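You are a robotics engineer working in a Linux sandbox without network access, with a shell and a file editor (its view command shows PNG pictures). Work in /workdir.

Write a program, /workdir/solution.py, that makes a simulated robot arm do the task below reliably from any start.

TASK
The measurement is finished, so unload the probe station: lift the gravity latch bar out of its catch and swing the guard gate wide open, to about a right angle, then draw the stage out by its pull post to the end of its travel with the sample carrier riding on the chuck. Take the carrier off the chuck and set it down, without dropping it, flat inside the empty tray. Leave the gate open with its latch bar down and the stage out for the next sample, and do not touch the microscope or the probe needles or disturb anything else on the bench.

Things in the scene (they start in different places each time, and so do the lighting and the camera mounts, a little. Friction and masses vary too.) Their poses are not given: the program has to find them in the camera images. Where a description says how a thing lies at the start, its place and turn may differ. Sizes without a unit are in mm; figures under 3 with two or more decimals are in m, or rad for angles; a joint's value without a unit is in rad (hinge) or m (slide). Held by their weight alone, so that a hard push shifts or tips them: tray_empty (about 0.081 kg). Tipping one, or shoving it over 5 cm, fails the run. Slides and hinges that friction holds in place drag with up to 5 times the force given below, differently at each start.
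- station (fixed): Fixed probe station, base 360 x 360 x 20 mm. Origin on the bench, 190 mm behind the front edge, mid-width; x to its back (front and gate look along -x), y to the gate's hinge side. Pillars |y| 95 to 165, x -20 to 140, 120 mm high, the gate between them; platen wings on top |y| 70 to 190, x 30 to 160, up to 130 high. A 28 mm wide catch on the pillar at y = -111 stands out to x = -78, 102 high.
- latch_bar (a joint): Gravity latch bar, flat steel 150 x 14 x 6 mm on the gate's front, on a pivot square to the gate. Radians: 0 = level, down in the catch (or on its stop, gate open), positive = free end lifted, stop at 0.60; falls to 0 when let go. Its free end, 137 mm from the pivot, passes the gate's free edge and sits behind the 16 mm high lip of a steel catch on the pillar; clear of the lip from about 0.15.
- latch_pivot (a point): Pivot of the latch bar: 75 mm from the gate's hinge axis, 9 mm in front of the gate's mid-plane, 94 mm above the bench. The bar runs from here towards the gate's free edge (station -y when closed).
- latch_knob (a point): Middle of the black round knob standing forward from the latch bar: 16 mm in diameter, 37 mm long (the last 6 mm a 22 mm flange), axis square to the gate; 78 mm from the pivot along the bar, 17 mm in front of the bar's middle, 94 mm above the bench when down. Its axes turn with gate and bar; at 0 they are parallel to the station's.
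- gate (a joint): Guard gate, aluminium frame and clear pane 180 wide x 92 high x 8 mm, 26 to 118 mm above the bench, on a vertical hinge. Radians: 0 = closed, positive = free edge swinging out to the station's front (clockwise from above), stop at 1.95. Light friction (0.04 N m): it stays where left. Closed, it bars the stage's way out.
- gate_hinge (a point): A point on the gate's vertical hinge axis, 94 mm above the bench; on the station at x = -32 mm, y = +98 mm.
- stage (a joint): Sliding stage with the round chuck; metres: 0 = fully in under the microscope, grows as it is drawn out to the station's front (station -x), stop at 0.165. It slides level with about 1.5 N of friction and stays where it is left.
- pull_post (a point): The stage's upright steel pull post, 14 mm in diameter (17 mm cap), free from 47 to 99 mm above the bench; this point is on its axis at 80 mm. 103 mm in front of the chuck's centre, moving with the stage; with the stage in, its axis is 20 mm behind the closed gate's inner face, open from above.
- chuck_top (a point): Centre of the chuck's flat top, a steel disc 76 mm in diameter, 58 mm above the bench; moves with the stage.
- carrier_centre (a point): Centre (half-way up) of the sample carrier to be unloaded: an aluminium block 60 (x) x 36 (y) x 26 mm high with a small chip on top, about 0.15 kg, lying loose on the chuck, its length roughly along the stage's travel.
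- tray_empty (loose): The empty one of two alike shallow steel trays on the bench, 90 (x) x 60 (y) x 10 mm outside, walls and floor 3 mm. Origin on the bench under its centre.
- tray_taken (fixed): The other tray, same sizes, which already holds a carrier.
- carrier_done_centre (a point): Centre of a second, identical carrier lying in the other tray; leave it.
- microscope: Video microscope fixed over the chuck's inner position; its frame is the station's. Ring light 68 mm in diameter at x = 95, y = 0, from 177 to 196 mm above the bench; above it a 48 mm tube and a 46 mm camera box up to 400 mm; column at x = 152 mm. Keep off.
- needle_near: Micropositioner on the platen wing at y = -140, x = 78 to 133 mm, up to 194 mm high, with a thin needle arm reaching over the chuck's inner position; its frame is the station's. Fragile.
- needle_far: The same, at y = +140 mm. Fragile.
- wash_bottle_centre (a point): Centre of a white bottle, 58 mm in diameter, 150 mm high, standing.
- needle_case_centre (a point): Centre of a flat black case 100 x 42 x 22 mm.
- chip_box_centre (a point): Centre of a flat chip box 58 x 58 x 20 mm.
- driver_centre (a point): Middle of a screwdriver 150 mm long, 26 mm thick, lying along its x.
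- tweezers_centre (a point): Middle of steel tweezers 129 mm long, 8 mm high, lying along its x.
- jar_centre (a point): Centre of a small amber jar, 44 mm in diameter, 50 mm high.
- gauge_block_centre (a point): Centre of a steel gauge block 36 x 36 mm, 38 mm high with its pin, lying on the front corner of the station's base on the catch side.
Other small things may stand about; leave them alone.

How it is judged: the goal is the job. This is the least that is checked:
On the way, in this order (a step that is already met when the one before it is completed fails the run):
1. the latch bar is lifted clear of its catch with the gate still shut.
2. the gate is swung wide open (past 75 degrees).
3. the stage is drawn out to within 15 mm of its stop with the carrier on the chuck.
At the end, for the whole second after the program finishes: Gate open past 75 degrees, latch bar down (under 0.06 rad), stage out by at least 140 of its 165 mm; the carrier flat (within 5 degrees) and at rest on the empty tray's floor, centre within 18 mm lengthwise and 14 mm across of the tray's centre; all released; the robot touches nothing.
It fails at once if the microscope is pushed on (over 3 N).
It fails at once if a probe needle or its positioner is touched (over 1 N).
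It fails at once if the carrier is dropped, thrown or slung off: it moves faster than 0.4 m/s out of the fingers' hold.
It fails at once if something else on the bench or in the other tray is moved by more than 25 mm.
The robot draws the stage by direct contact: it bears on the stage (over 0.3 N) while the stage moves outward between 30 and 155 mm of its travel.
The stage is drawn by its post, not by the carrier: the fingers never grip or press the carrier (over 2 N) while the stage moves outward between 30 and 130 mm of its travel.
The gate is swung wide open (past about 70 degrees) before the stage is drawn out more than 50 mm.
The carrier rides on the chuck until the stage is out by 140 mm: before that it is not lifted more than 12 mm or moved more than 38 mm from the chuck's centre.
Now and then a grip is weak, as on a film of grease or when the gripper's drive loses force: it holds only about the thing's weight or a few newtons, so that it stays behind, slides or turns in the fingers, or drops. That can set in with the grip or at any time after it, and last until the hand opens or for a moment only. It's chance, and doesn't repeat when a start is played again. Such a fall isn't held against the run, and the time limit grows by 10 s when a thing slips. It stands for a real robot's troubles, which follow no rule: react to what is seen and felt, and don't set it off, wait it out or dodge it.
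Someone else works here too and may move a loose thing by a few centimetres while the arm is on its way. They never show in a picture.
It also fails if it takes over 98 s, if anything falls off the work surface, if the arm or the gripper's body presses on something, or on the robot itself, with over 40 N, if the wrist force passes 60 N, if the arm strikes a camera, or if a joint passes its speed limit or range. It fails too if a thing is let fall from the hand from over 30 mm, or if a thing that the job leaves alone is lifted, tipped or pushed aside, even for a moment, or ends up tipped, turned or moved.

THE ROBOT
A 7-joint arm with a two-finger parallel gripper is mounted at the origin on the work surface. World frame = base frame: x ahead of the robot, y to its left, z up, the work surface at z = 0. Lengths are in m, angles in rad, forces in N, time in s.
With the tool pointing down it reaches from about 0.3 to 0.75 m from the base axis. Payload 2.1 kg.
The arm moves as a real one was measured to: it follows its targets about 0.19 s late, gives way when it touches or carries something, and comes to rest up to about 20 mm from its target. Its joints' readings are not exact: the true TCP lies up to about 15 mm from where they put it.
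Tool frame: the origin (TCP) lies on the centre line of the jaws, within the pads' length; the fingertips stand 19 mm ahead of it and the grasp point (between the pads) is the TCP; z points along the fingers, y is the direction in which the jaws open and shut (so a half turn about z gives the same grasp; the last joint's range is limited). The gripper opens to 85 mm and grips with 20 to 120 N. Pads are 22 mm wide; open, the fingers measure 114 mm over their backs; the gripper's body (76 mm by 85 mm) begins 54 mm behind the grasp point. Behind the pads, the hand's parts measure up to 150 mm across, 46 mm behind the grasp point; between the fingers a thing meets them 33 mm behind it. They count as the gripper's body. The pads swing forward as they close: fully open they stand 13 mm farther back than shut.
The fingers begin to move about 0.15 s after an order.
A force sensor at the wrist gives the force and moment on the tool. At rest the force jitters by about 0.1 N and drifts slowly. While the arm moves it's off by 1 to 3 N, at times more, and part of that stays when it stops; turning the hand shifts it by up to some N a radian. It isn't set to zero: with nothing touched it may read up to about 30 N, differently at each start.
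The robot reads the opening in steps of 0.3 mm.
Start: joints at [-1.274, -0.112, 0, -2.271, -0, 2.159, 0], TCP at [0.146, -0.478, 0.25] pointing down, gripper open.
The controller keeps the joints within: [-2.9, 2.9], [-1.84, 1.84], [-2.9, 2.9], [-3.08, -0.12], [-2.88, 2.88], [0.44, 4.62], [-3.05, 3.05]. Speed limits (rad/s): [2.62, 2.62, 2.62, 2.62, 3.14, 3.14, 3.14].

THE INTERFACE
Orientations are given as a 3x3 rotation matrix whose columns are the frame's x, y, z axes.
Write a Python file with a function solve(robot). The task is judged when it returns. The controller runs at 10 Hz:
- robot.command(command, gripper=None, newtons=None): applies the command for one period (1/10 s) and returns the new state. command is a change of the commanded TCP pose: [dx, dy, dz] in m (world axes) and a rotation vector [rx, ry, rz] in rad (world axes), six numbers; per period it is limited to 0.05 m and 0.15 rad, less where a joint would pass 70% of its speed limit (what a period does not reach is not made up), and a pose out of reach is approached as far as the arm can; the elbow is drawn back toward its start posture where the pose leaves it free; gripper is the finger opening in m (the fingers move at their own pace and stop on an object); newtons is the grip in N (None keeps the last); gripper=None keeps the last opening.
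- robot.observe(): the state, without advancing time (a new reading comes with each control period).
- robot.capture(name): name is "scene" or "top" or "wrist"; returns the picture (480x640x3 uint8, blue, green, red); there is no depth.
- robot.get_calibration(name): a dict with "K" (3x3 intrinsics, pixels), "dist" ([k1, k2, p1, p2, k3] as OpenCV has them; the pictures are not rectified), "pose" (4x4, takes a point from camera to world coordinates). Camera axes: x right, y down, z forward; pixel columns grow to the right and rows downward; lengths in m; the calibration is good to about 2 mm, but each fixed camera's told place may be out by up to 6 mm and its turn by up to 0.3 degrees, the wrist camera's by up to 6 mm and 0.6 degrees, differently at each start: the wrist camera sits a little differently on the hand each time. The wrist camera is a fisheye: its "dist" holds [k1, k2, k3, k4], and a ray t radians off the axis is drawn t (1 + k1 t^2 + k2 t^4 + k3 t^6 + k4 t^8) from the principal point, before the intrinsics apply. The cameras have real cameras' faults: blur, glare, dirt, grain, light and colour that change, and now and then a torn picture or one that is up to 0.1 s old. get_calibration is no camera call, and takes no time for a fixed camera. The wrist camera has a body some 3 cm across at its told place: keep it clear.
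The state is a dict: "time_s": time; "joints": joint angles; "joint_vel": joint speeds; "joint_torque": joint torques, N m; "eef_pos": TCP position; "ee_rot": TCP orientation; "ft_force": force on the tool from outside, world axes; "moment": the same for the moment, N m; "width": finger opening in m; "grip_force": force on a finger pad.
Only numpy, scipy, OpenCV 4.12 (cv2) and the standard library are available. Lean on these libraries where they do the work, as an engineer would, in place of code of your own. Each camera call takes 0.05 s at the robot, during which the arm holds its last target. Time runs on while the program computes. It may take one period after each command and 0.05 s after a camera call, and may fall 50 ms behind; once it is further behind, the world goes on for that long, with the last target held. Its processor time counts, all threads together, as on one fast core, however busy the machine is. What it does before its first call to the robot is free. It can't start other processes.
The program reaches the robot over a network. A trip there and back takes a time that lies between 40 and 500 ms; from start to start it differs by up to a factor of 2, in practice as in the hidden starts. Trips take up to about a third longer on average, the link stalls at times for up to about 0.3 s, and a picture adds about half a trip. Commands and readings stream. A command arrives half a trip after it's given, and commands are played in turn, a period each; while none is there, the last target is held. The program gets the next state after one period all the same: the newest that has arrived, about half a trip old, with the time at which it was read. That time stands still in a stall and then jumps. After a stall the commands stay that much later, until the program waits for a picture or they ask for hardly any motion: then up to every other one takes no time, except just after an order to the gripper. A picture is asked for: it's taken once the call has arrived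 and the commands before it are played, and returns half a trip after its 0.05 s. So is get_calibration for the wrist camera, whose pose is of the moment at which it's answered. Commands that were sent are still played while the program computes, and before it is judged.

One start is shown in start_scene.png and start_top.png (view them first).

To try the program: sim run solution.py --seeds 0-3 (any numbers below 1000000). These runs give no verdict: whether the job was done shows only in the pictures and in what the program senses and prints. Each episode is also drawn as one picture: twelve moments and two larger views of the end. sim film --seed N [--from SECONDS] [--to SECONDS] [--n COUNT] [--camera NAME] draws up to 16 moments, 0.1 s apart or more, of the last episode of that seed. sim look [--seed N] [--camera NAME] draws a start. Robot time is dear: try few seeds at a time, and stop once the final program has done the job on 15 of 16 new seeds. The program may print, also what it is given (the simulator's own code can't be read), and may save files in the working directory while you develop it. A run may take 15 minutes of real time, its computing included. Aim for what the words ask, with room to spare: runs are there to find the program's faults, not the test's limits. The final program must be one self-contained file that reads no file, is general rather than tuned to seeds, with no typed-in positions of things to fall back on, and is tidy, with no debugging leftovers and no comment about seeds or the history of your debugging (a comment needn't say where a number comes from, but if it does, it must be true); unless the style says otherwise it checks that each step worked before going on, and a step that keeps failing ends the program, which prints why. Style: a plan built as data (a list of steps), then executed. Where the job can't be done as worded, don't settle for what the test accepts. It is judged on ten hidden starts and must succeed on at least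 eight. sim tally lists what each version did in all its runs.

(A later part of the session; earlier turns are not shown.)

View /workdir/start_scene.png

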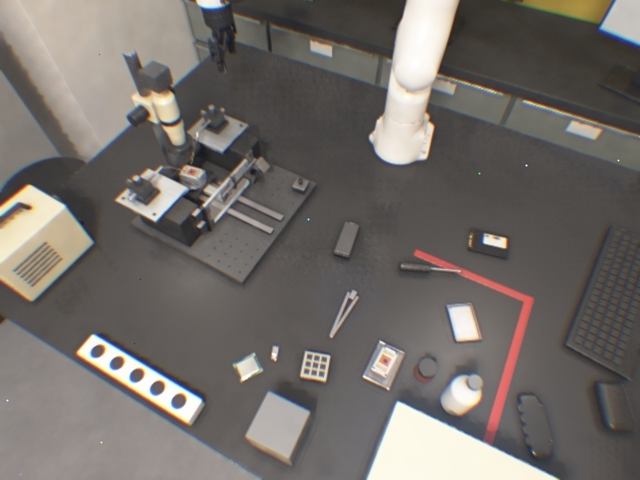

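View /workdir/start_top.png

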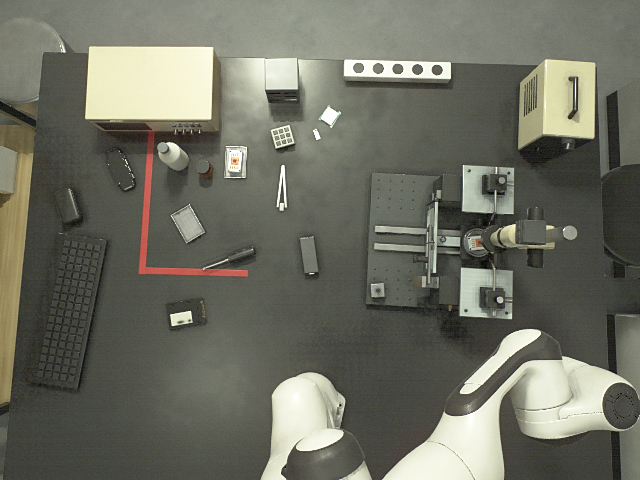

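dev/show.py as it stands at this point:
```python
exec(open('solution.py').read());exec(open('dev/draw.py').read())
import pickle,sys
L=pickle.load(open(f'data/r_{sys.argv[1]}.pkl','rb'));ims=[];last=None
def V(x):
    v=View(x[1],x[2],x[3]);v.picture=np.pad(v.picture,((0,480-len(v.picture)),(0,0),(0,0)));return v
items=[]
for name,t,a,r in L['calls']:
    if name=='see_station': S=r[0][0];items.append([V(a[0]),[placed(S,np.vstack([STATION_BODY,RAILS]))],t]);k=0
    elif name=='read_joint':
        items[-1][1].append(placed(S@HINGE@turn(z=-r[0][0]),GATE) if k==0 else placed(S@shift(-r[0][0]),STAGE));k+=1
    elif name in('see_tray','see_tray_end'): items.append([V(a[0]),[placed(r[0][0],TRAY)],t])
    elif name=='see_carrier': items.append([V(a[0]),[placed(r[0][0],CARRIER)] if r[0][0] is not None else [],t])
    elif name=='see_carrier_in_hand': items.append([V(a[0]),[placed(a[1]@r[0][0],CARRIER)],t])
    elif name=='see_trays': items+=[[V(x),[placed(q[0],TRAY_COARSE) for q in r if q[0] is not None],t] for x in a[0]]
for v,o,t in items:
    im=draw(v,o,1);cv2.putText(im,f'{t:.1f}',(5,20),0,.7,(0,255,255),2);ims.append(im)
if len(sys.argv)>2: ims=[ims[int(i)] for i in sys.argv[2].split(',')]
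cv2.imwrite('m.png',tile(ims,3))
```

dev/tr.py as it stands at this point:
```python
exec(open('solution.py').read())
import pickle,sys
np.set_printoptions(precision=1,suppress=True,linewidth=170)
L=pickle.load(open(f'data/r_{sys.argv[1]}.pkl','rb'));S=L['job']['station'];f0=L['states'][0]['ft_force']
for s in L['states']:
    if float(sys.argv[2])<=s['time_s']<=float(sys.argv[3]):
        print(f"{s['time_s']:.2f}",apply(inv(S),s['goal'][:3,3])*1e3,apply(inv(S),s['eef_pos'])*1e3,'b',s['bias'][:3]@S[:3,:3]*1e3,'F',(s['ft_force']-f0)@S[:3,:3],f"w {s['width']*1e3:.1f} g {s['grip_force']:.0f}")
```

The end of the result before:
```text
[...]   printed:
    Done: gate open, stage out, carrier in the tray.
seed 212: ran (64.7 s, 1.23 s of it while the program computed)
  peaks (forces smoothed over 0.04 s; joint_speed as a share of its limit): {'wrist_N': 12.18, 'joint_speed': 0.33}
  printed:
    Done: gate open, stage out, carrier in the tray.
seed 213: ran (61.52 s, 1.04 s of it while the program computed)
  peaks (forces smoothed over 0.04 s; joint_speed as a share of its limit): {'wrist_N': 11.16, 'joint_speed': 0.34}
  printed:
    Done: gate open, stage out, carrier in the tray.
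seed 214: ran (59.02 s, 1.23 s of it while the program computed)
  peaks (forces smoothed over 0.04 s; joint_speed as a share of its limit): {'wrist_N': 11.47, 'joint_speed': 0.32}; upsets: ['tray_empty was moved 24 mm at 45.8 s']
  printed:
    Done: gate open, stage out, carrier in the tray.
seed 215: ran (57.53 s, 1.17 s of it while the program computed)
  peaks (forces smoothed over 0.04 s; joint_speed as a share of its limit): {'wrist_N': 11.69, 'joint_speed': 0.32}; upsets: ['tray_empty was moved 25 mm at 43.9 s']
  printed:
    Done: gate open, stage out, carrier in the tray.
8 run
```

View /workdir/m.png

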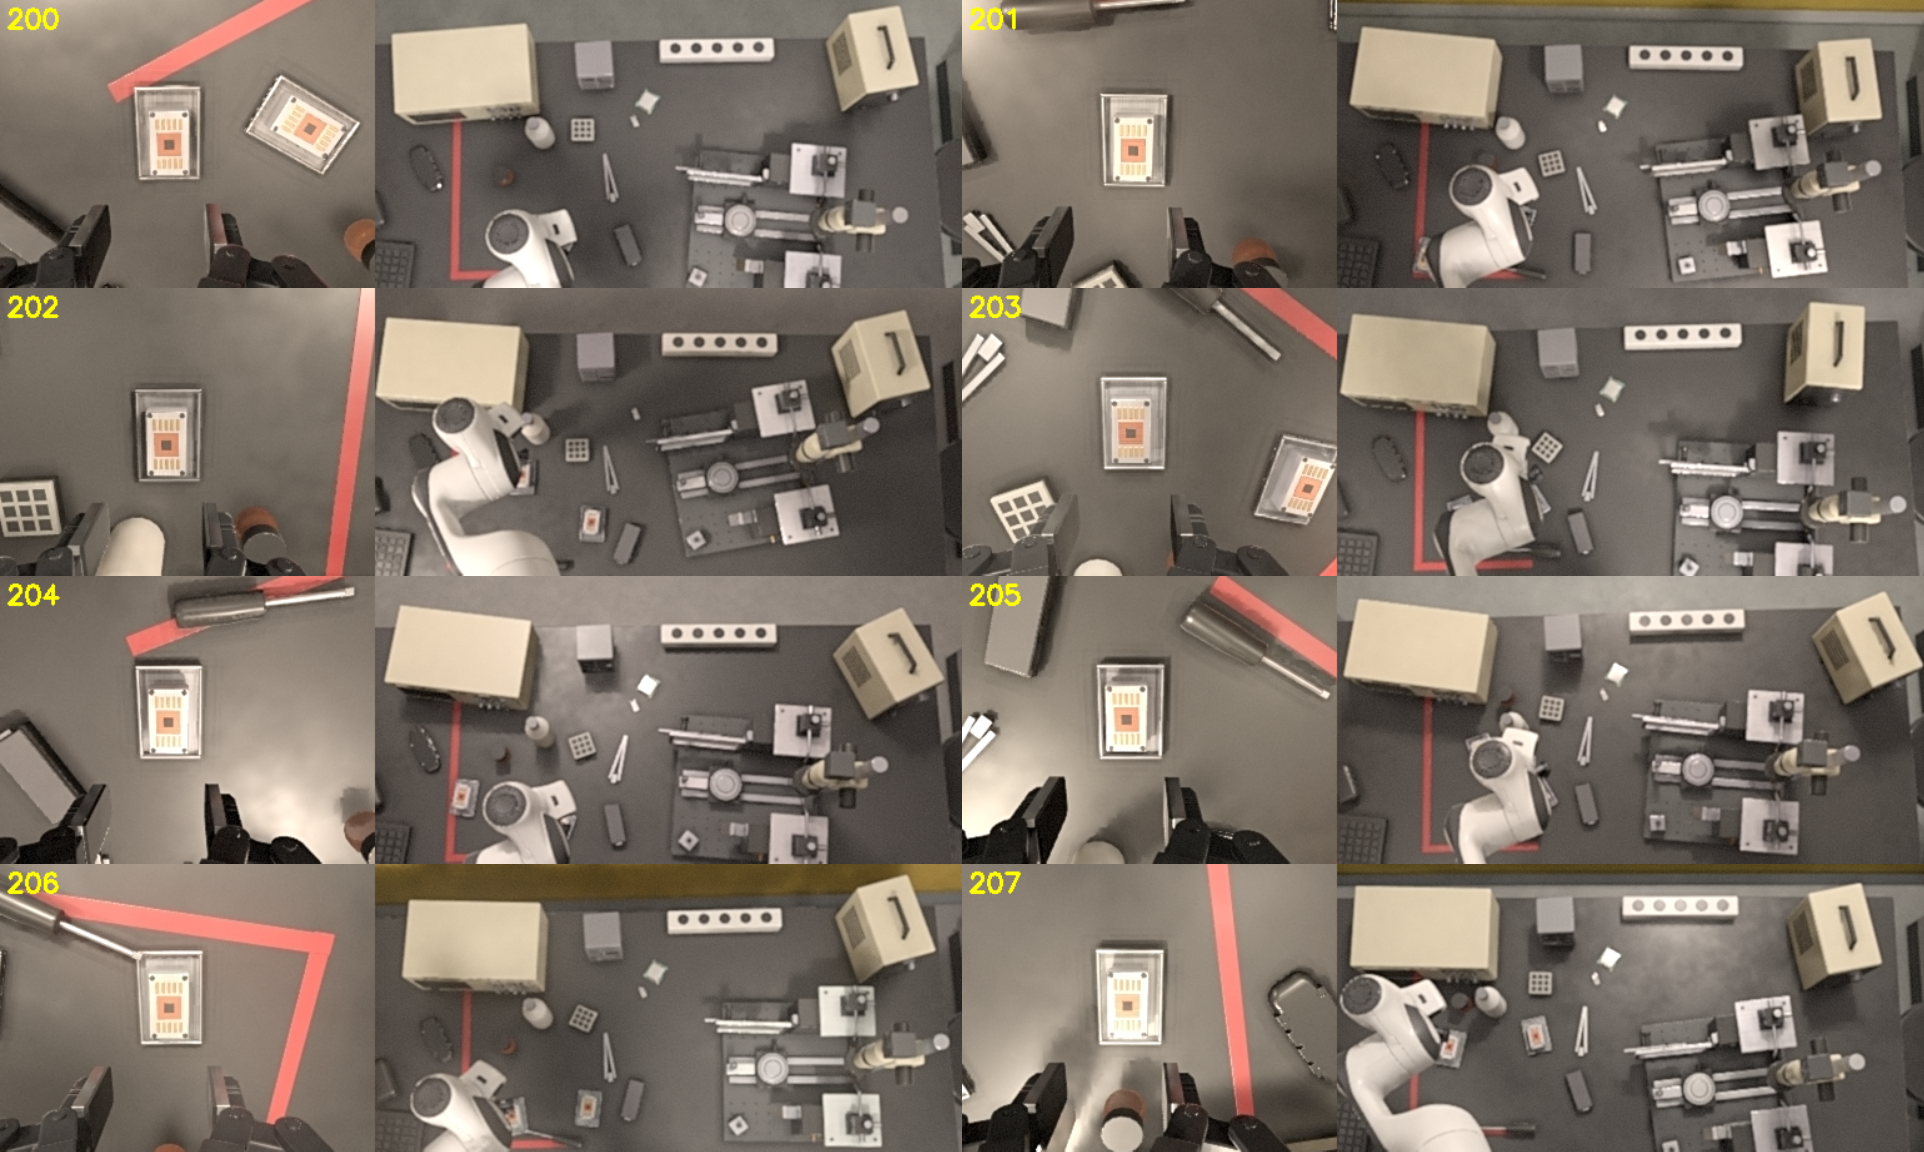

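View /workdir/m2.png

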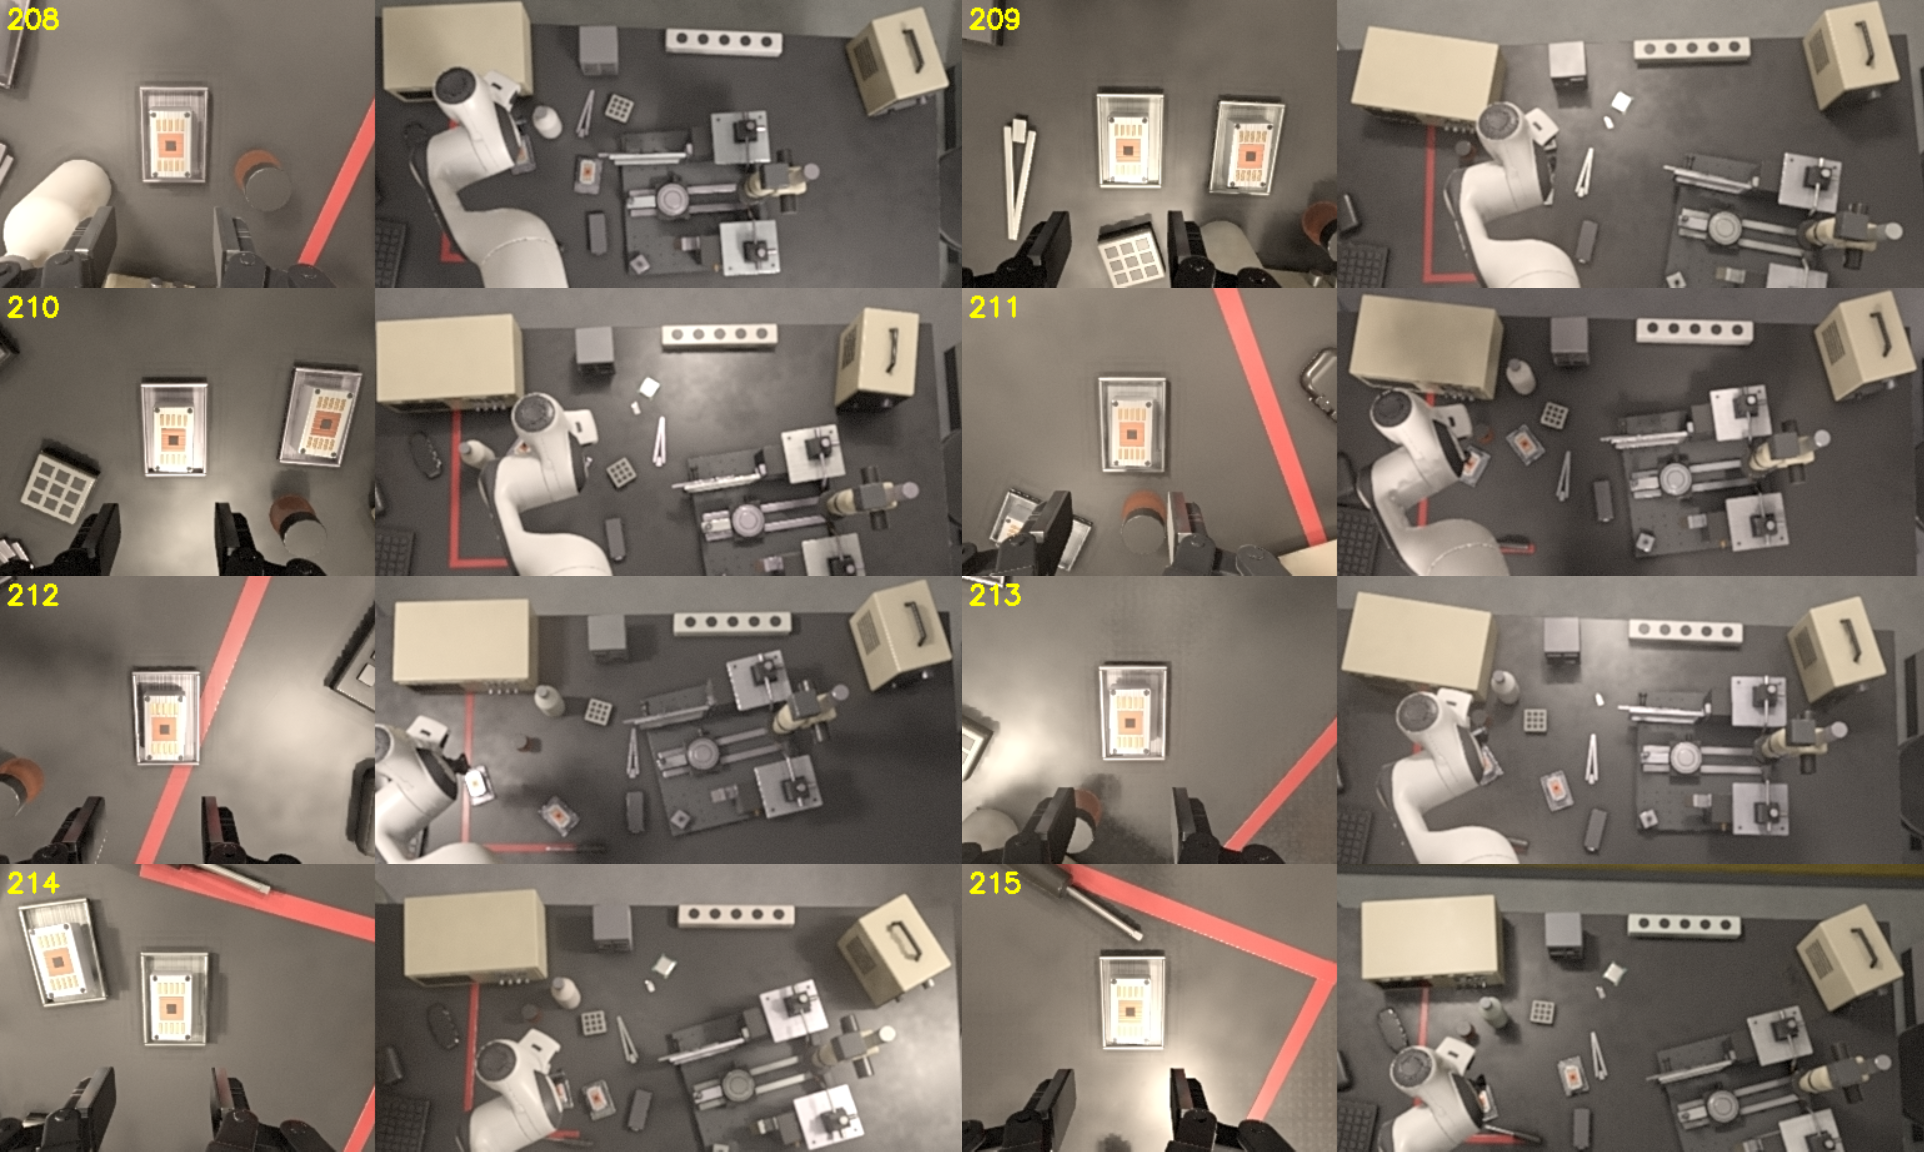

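```bash
cd /workdir; sim film --seed 209 --from 48 --to 70 --n 16 --camera wrist; sim tally solution.py
```

```text
picture: /workdir/pics/part_0_209.png
version 1, dev/e0.py: 1 runs, on seeds 0; peak wrist force 0 N, highest fall 0 mm, largest shift of a thing to be left alone 0 mm
version 2, dev/e1.py: 1 runs, on seeds 0; peak wrist force 15 N, highest fall 0 mm, largest shift of a thing to be left alone 0 mm
version 3, dev/try.py: 1 runs, on seeds 0; peak wrist force 12 N, highest fall 0 mm, largest shift of a thing to be left alone 0 mm
version 4, dev/try.py: 4 runs, on seeds 1-4; peak wrist force 12 N, highest fall 0 mm, largest shift of a thing to be left alone 13 mm
version 5, dev/try.py: 8 runs, on seeds 5-11,131; peak wrist force 15 N, highest fall 0 mm, largest shift of a thing to be left alone 6 mm
version 6, dev/try.py: 8 runs, on seeds 7,12-18; peak wrist force 12 N, highest fall 0 mm, largest shift of a thing to be left alone 6 mm
version 7, dev/inj_knobpost.py: 1 runs, on seeds 18; peak wrist force 10 N, highest fall 0 mm, largest shift of a thing to be left alone 0 mm
version 8, dev/inj_stayflip.py: 1 runs, on seeds 17; peak wrist force 10 N, highest fall 0 mm, largest shift of a thing to be left alone 0 mm
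version 9, dev/inj_drop.py: 1 runs, on seeds 16; peak wrist force 10 N, highest fall 117 mm, largest shift of a thing to be left alone 0 mm
version 10, solution.py as it stands: 16 runs, on seeds 200-215; peak wrist force 13 N, highest fall 0 mm, largest shift of a thing to be left alone 0 mm
```

View /workdir/pics/part_0_209.png

```bash
cd /workdir; python3 dev/show.py 13 3,4,6,8,9,10; cp m.png m2.png; python3 dev/show.py 2 3,4,6,8,9,10; python3 dev/tr.py 2 60 68 | cut -c1-120
```

View /workdir/m2.png

View /workdir/m.png

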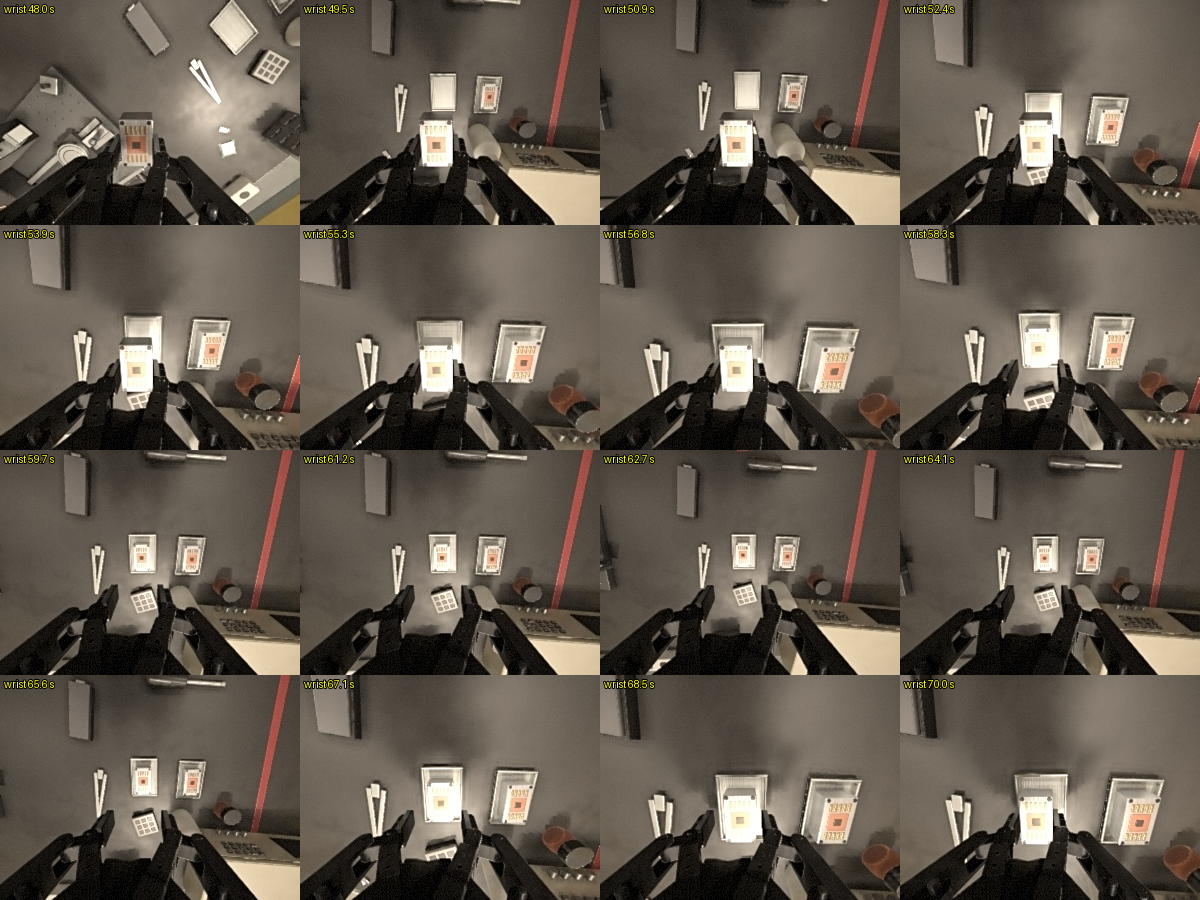

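```text
60.02 [-559.5   85.8  106.8] [-557.7   87.   148.7] b [ 1.7 -4.2 14.4] F [-0.3 -0.6 -1.9] w 34.9 g 50
60.13 [-559.5   85.7   98.9] [-555.9   84.5  136.7] b [ 1.4 -4.4 14.4] F [-0.5 -0.1 -1.9] w 34.9 g 50
60.23 [-559.5   85.6   93.7] [-555.    82.6  125.7] b [ 0.7 -4.  14.5] F [-0.2 -1.  -2. ] w 34.9 g 50
60.33 [-559.5   85.6   91.8] [-554.8   81.2  115.8] b [-0.2 -3.3 14.5] F [ 0.  -0.  -2.5] w 34.9 g 50
60.43 [-559.5   85.6   91.8] [-555.1   80.6  108.2] b [-0.2 -3.3 14.5] F [-0.1 -0.5 -1.8] w 34.9 g 50
60.53 [-559.5   85.6   91.8] [-555.9   80.7  103.6] b [-0.2 -3.3 14.5] F [-0.1 -0.  -1.4] w 34.9 g 50
60.62 [-559.5   85.6   91.8] [-556.4   80.7  101.8] b [-0.2 -3.3 14.5] F [-0.2  0.2 -2.1] w 34.9 g 50
60.73 [-559.5   85.6   91.8] [-556.8   80.9  101.7] b [-0.2 -3.3 14.5] F [-0.1  0.2 -1.8] w 34.9 g 50
60.84 [-559.5   85.6   91.8] [-556.8   81.   101.7] b [-0.2 -3.3 14.5] F [ 0.  -0.1 -1.2] w 34.9 g 50
60.93 [-559.5   85.6   91.8] [-556.7   81.1  101.7] b [-0.2 -3.3 14.5] F [-0.   0.1 -1.1] w 34.9 g 50
61.02 [-559.5   85.6   91.8] [-556.7   81.1  101.7] b [-0.2 -3.3 14.5] F [ 0.1  0.1 -1.4] w 34.9 g 50
61.13 [-559.5   85.6   91.8] [-556.7   81.1  101.7] b [-0.2 -3.3 14.5] F [-0.1 -0.3 -1.1] w 34.9 g 50
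61.23 [-559.5   85.6   91.8] [-556.7   81.1  101.7] b [-0.2 -3.3 14.5] F [-0.  -0.2 -1.2] w 34.9 g 50
61.33 [-559.5   85.6   91.8] [-556.7   81.1  101.6] b [-0.2 -3.3 14.5] F [ 0.  -0.2 -1.2] w 34.9 g 50
61.35 [-559.5   85.6   91.8] [-556.7   81.1  101.6] b [-0.2 -3.3 14.5] F [ 0.  -0.1 -1.3] w 34.9 g 50
61.53 [-559.5   85.6   91.8] [-556.8   81.1  101.6] b [-0.2 -3.3 14.5] F [-0.  -0.  -1.4] w 34.9 g 50
61.64 [-559.5   85.6   91.8] [-556.8   81.1  101.6] b [-0.2 -3.3 14.5] F [-0.2  0.  -1.2] w 34.9 g 50
62.35 [-559.5   85.6   91.8] [-556.8   81.1  101.6] b [-0.2 -3.3 14.5] F [-0.1 -0.  -1.5] w 34.9 g 50
62.44 [-559.6   85.5   90.1] [-556.8   81.1  101.6] b [-0.8 -2.4 12.5] F [-0.1  0.  -1.3] w 34.9 g 50
62.55 [-559.9   85.2   85.6] [-556.8   81.1  101.6] b [-1.3 -1.5 10.6] F [ 0.  -0.  -1.5] w 34.9 g 50
62.65 [-560.3   84.8   79.2] [-556.9   81.2  101.3] b [-1.9 -0.6  8.6] F [-0.  -0.1 -0.9] w 34.9 g 50
62.75 [-560.7   84.4   71.9] [-557.3   81.5   99.3] b [-2.4  0.3  6.7] F [-0.3 -0.  -1.1] w 34.9 g 50
62.85 [-561.2   83.9   64.6] [-558.    81.6   94. ] b [-2.9  1.1  5.2] F [ 0.   0.2 -0.3] w 34.9 g 50
62.95 [-561.6   83.5   58.3] [-558.8   81.5   85.6] b [-3.2  1.9  4.8] F [-0.7  0.5 -1.2] w 34.9 g 50
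63.05 [-561.8   83.3   53.7] [-559.4   81.    75.6] b [-3.4  2.7  4.8] F [-0.1 -0.5 -1.1] w 34.9 g 50
63.16 [-562.    83.2   52. ] [-559.6   80.3   65.2] b [-3.6  3.4  4.8] F [-0.1 -0.5 -1.6] w 34.9 g 50
63.25 [-562.    83.2   52. ] [-559.5   79.8   58.2] b [-3.9  4.1  4.8] F [ 0.5  0.3 -1.5] w 34.9 g 51
63.35 [-562.    83.2   52. ] [-559.2   79.5   53.7] b [-4.3  4.9  4.8] F [ 0.5 -0.3 -1.6] w 34.9 g 50
63.45 [-562.    83.2   52. ] [-559.2   79.8   52.4] b [-4.9  5.6  4.8] F [ 0.2 -0.1 -1.6] w 34.9 g 50
63.55 [-562.    83.2   52. ] [-559.7   80.7   52.9] b [-5.4  6.3  4.8] F [ 0.3 -0.2 -1.8] w 34.9 g 51
63.65 [-562.    83.2   52. ] [-560.5   81.8   53.8] b [-5.9  6.8  4.8] F [ 0.3 -0.3 -1.5] w 34.9 g 51
63.75 [-562.    83.2   52. ] [-561.2   82.7   54.4] b [-6.2  7.1  4.4] F [ 0.6 -0.2 -1.7] w 34.9 g 51
63.85 [-562.    83.2   52. ] [-561.8   83.3   54.6] b [-6.3  7.2  3.9] F [ 0.2 -0.2 -1.7] w 34.9 g 51
63.95 [-562.    83.2   52. ] [-562.2   83.8   54.4] b [-6.3  7.1  3.4] F [ 0.2 -0.2 -1.5] w 34.9 g 50
64.04 [-562.    83.2   52. ] [-562.5   84.2   54.2] b [-6.3  7.   2.9] F [ 0.6 -0.2 -1.5] w 34.9 g 50
64.15 [-562.    83.2   52. ] [-562.5   84.4   53.8] b [-6.2  6.8  2.5] F [ 0.6  0.4 -1.4] w 34.9 g 50
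64.25 [-562.    83.2   52. ] [-562.5   84.6   53.3] b [-6.1  6.5  2.2] F [ 0.5  0.  -1.1] w 34.9 g 50
64.35 [-562.    83.1   51.8] [-562.3   84.6   52.8] b [-6.   6.2  2.2] F [ 0.7  0.3 -1.1] w 34.9 g 50
64.45 [-562.    83.1   51.1] [-562.2   84.5   52.4] b [-5.9  6.   2.2] F [ 0.6  0.2 -1.2] w 34.9 g 50
64.54 [-562.    83.1   50. ] [-562.1   84.4   52.1] b [-5.8  5.7  2.2] F [ 0.7  0.3 -1. ] w 34.9 g 50
64.65 [-562.    83.1   48.6] [-562.1   84.3   51.7] b [-5.8  5.4  2.2] F [ 0.5  0.  -0.8] w 34.9 g 50
64.75 [-562.    83.1   46.9] [-562.    84.    51.1] b [-5.8  5.2  2.2] F [ 0.4 -0.1 -1.1] w 34.9 g 50
64.85 [-562.    83.1   44.9] [-562.    83.6   50.1] b [-5.8  5.   2.2] F [ 0.7 -0.2 -0.9] w 34.9 g 50
64.96 [-562.    83.    42.7] [-561.8   82.9   48.6] b [-5.8  4.9  2.2] F [ 0.4  0.  -1.1] w 34.9 g 50
65.04 [-562.    83.    40.3] [-561.7   82.3   47.2] b [-5.8  5.   2.2] F [ 0.4 -0.2 -0.9] w 34.9 g 50
65.15 [-562.    83.    37.9] [-561.6   81.9   45.1] b [-5.8  5.1  2.2] F [ 0.4 -0.3 -0.8] w 34.9 g 50
65.25 [-562.    82.9   35.3] [-561.7   81.8   42.9] b [-5.9  5.4  2.2] F [ 0.6 -0.3 -1.3] w 34.9 g 50
65.35 [-562.    82.9   32.7] [-561.7   81.8   40.5] b [-6.   5.6  2.2] F [ 0.5 -0.3 -1. ] w 34.9 g 50
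65.45 [-562.    82.9   30.2] [-561.8   81.9   38. ] b [-6.   5.9  2.2] F [ 0.4 -0.2 -1.5] w 34.9 g 50
65.55 [-562.    82.8   27.7] [-561.8   81.9   35.7] b [-6.1  6.1  2.2] F [ 0.6  0.1 -1.2] w 34.9 g 50
65.65 [-562.    82.8   25.4] [-561.9   82.1   33.6] b [-6.1  6.3  2.2] F [ 1.1 -1.8  6.9] w 34.9 g 52
65.76 [-561.9   82.1   33.6] [-562.4   83.    33.6] b [0. 0. 0.] F [ 0.7 -0.5  3. ] w 34.9 g 51
65.85 [-561.9   82.1   33.6] [-562.7   83.5   33.5] b [0. 0. 0.] F [ 0.4 -0.7  3.3] w 34.9 g 51
65.96 [-561.9   82.1   33.6] [-562.7   83.6   33.5] b [0. 0. 0.] F [-0.2 -0.6  2.7] w 34.9 g 51
66.05 [-561.9   82.1   33.6] [-562.6   83.6   33.5] b [0. 0. 0.] F [ 0.2 -0.4 -0.1] w 38.5 g 0
66.16 [-561.9   82.1   33.6] [-561.5   83.8   33.2] b [0. 0. 0.] F [-0.1 -0.1 -0.3] w 51.8 g 0
66.25 [-561.9   82.1   33.6] [-560.8   84.    33.2] b [0. 0. 0.] F [ 0.2 -0.4 -0.2] w 52.1 g 0
66.35 [-561.9   82.1   33.6] [-560.6   84.1   33.2] b [0. 0. 0.] F [ 0.2 -0.2 -0.1] w 52.1 g 0
66.45 [-561.9   82.1   35.5] [-560.6   84.1   33.2] b [-0.3 -0.4  0.1] F [ 0.1 -0.3 -0.2] w 52.1 g 0
66.55 [-561.9   82.2   40.8] [-560.6   84.1   33.2] b [-0.5 -0.8  0.1] F [ 0.  -0.2 -0.3] w 52.1 g 0
66.65 [-561.9   82.3   49. ] [-560.6   84.1   33.2] b [-0.8 -1.2  0.2] F [ 0.1 -0.2 -0.1] w 52.1 g 0
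66.76 [-561.9   82.4   59.6] [-560.6   84.1   33.2] b [-1.1 -1.6  0.3] F [ 0.2 -0.1 -0.1] w 52.1 g 0
66.85 [-561.8   82.6   71.8] [-560.8   84.4   34. ] b [-1.3 -2.   0.4] F [ 0.3 -0.3 -1. ] w 52.1 g 0
66.95 [-561.8   82.7   85.2] [-561.6   85.7   38. ] b [-1.6 -2.5  0.4] F [ 0.3  0.4 -0.1] w 52.1 g 0
67.05 [-561.8   82.9   99.1] [-562.4   86.3   46.4] b [-1.6 -3.2  0.3] F [-0.4 -0.4 -0.6] w 52.1 g 0
67.16 [-561.8   83.1  113.1] [-563.1   86.6   59.8] b [-1.5 -4.   0.3] F [-0.2 -0.8 -0.1] w 52.1 g 0
67.26 [-561.7   83.3  126.5] [-563.3   86.5   74.6] b [-1.3 -4.9  0.2] F [ 0.3 -0.9 -0.3] w 52.1 g 0
67.35 [-561.7   83.4  138.7] [-563.2   86.1   88.7] b [-1.  -5.6  0.2] F [-0.2 -0.4  0.4] w 52.1 g 0
67.45 [-561.7   83.5  149.2] [-562.9   85.3  103.7] b [-0.7 -6.3  0.2] F [ 0.5 -0.1 -0.1] w 52.1 g 0
67.46 [-561.7   83.6  157.5] [-562.8   85.3  105. ] b [-0.5 -6.8  0.3] F [0.3 0.3 0. ] w 52.1 g 0
67.46 [-561.7   83.7  162.8] [-562.8   85.3  105. ] b [-0.3 -7.2  0.4] F [0.3 0.3 0. ] w 52.1 g 0
67.75 [-561.7   83.7  164.7] [-561.9   83.1  139.9] b [-0.1 -7.7  2.1] F [-0.6 -0.   0.4] w 52.1 g 0
67.86 [-561.7   83.7  164.7] [-561.7   82.5  144.6] b [-0.  -7.6  2. ] F [-0.2 -0.1 -0.3] w 52.1 g 0
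67.95 [-561.7   83.7  164.7] [-561.4   81.7  146.5] b [-0.1 -7.4  2. ] F [-0.3 -0.4 -0.3] w 52.1 g 0
```

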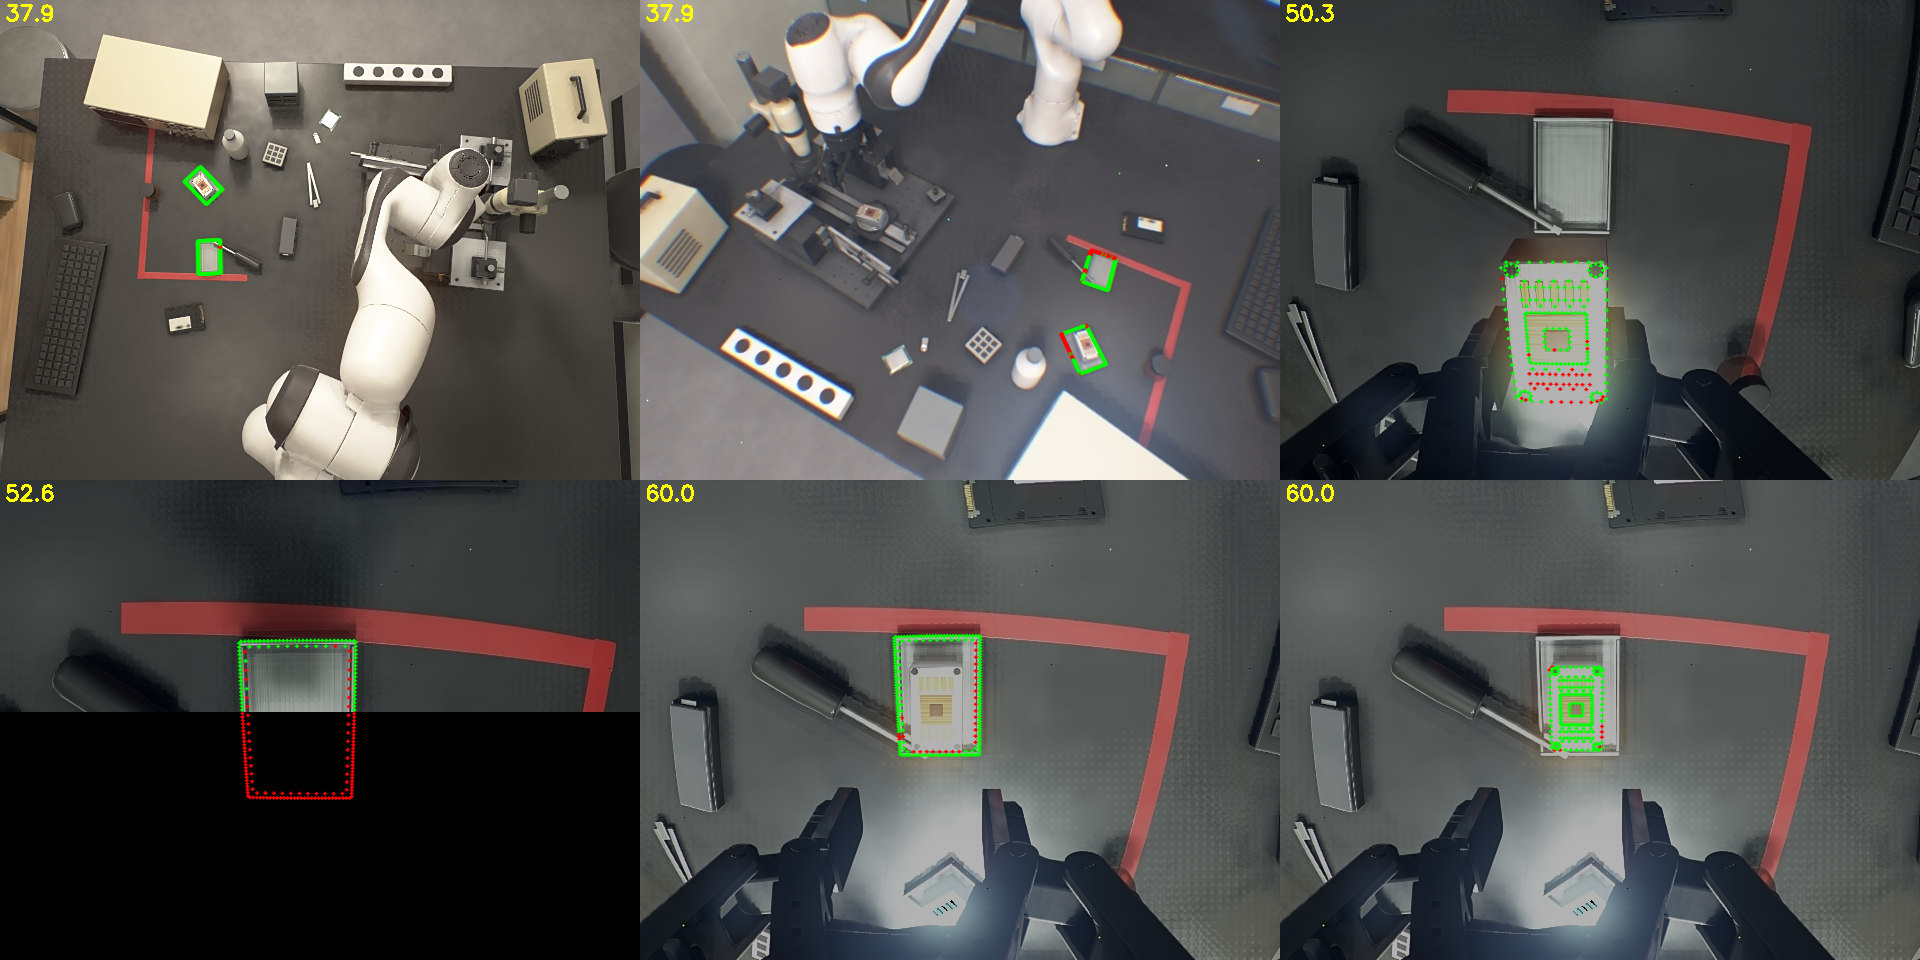

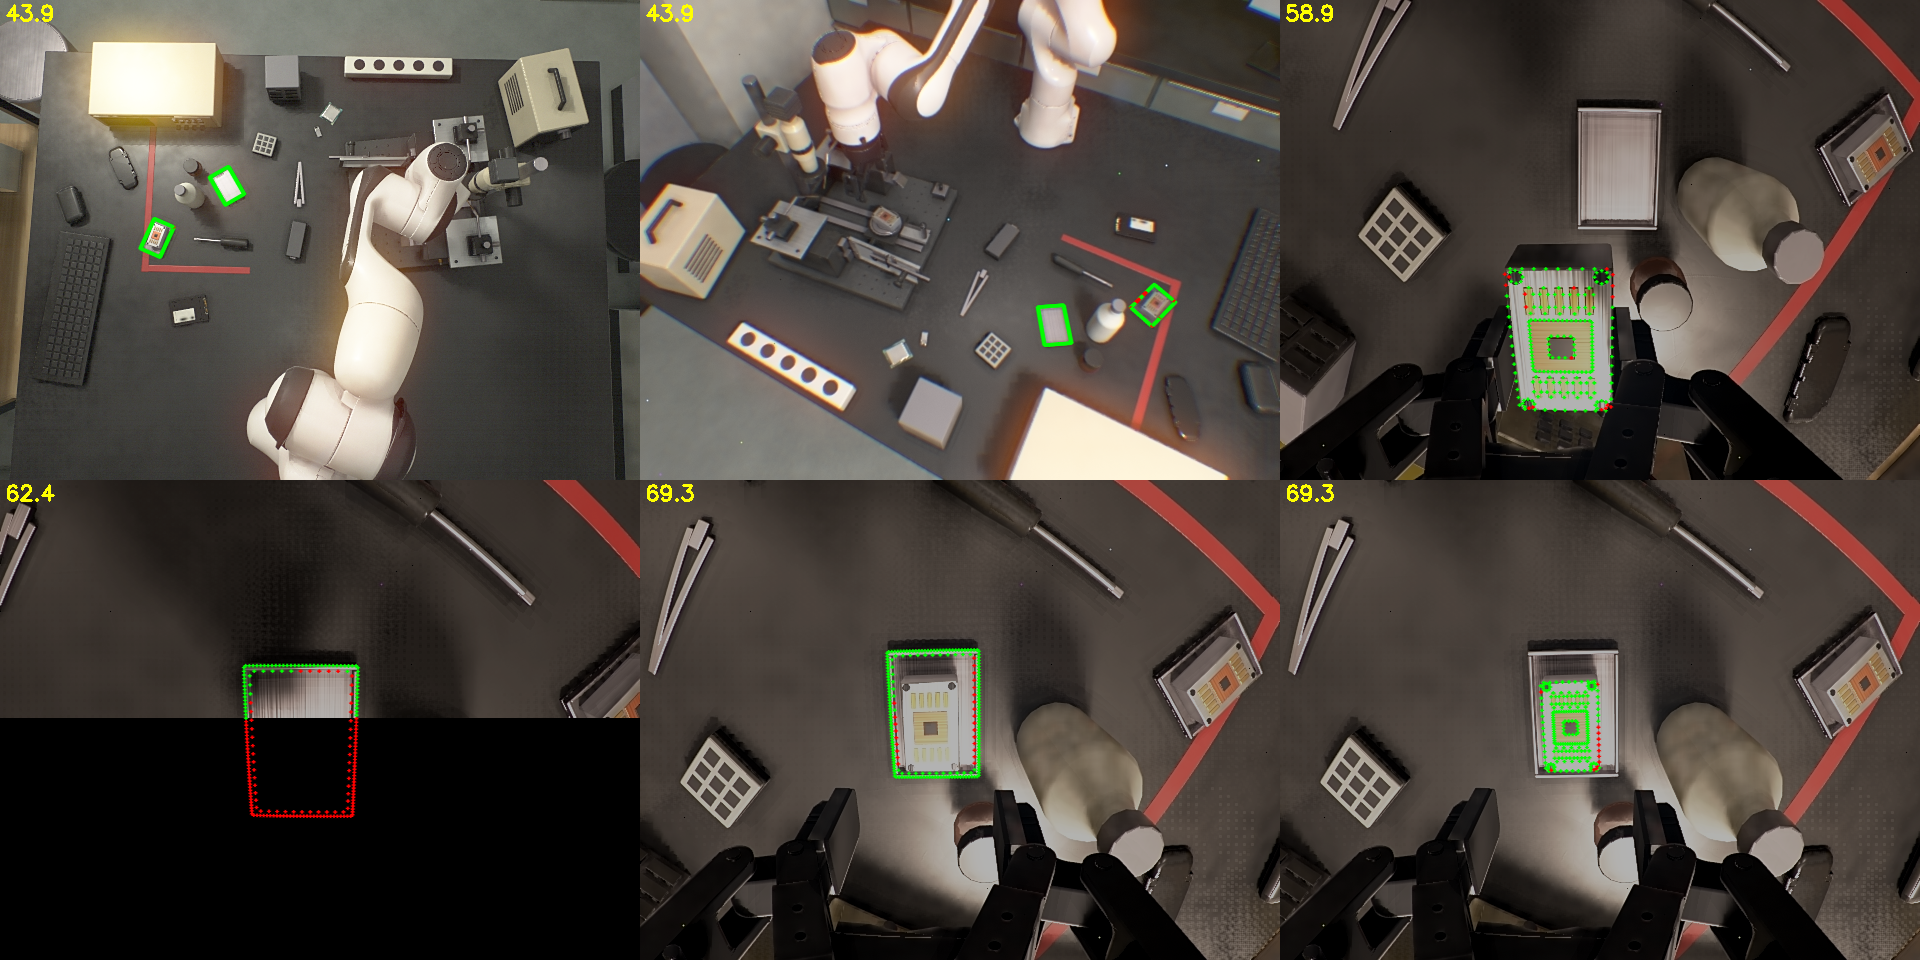

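```bash
cd /workdir; a=$(sim film --seed 3 --from 62 --to 68 --n 8 --camera scene | awk '{print $2}'); b=$(sim film --seed 7 --from 50 --to 60 --n 8 --camera wrist| awk '{print $2}'); l=$(sim look --seed 7 --camera top | awk '{print $2}'); python3 - <<E
exec(open('solution.py').read())
import pickle
A=cv2.imread('$a');B=cv2.imread('$b');print(A.shape,B.shape)
L=pickle.load(open('data/r_13.pkl','rb'));P=[]
z=lambda im:cv2.resize(im[220:290,180:280],(500,350),interpolation=cv2.INTER_CUBIC)
g=np.arange(-.1,.1,.0004)
for n,t,a,r in L['calls']:
    if n=='see_trays': top=a[0][0][1]
    if n=='see_tray': v=View(*a[0][1:]);P.append(cv2.resize(v.plan(v.picture,r[0][0],g,g,.013),(350,350)))
row=np.hstack([z(cv2.imread('$l')),z(top)]+P)
A=cv2.resize(A,(1700,A.shape[0]*1700//A.shape[1]),interpolation=cv2.INTER_CUBIC)
cv2.imwrite('m.png',np.vstack([A,row]))
L=pickle.load(open('data/r_2.pkl','rb'))
E
rm -rf __pycache__; grep -n -i -e seed -e debug -e "open(" solution.py
```

View /workdir/m.png

```text
(900, 1200, 3) (900, 1200, 3)
```

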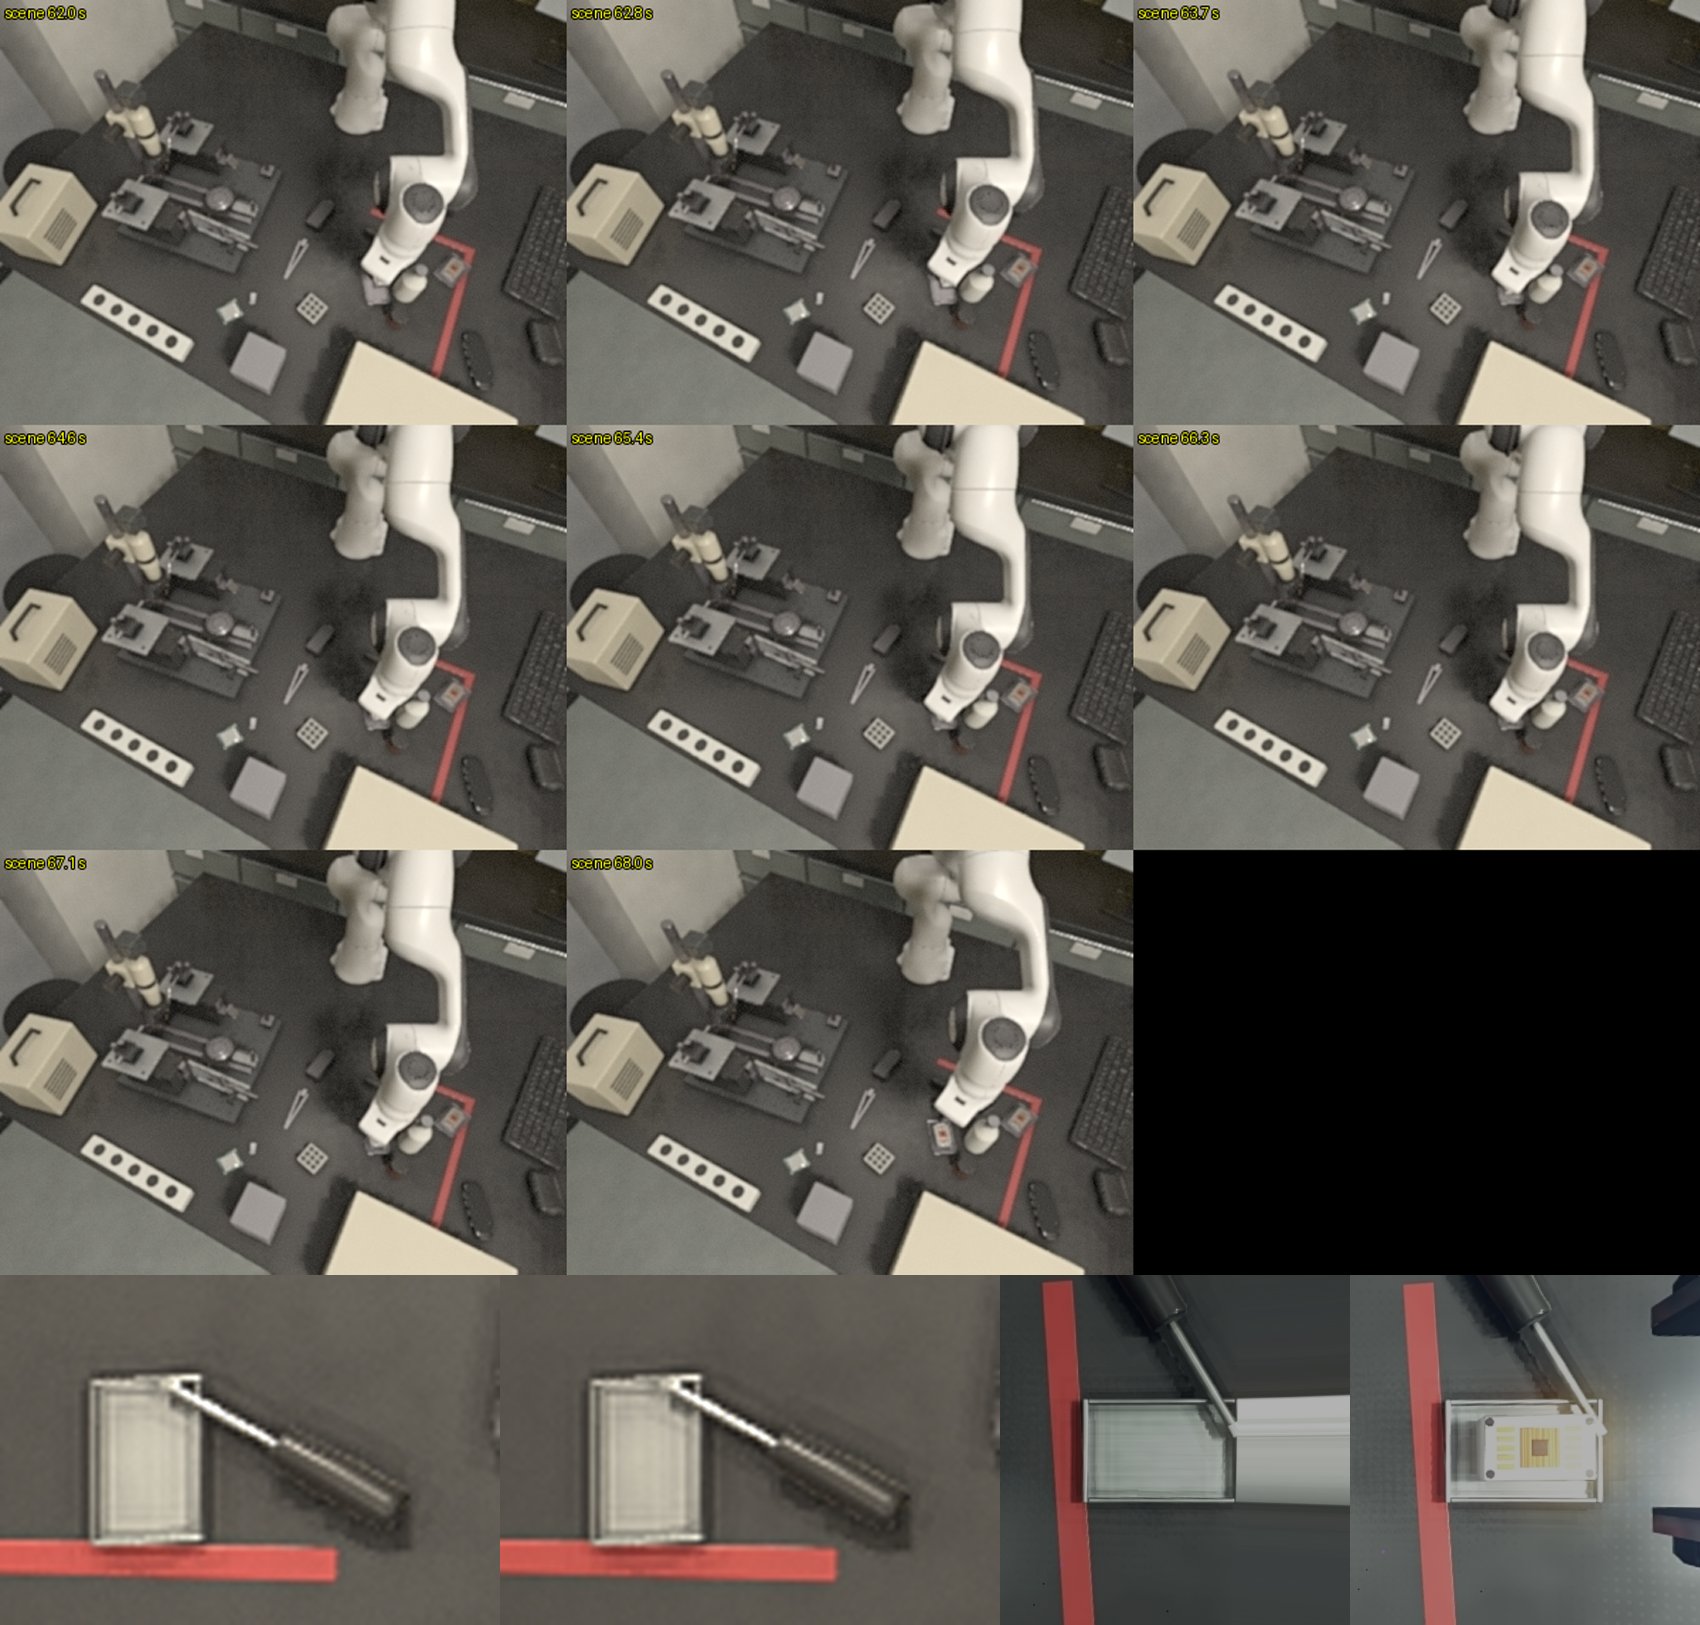

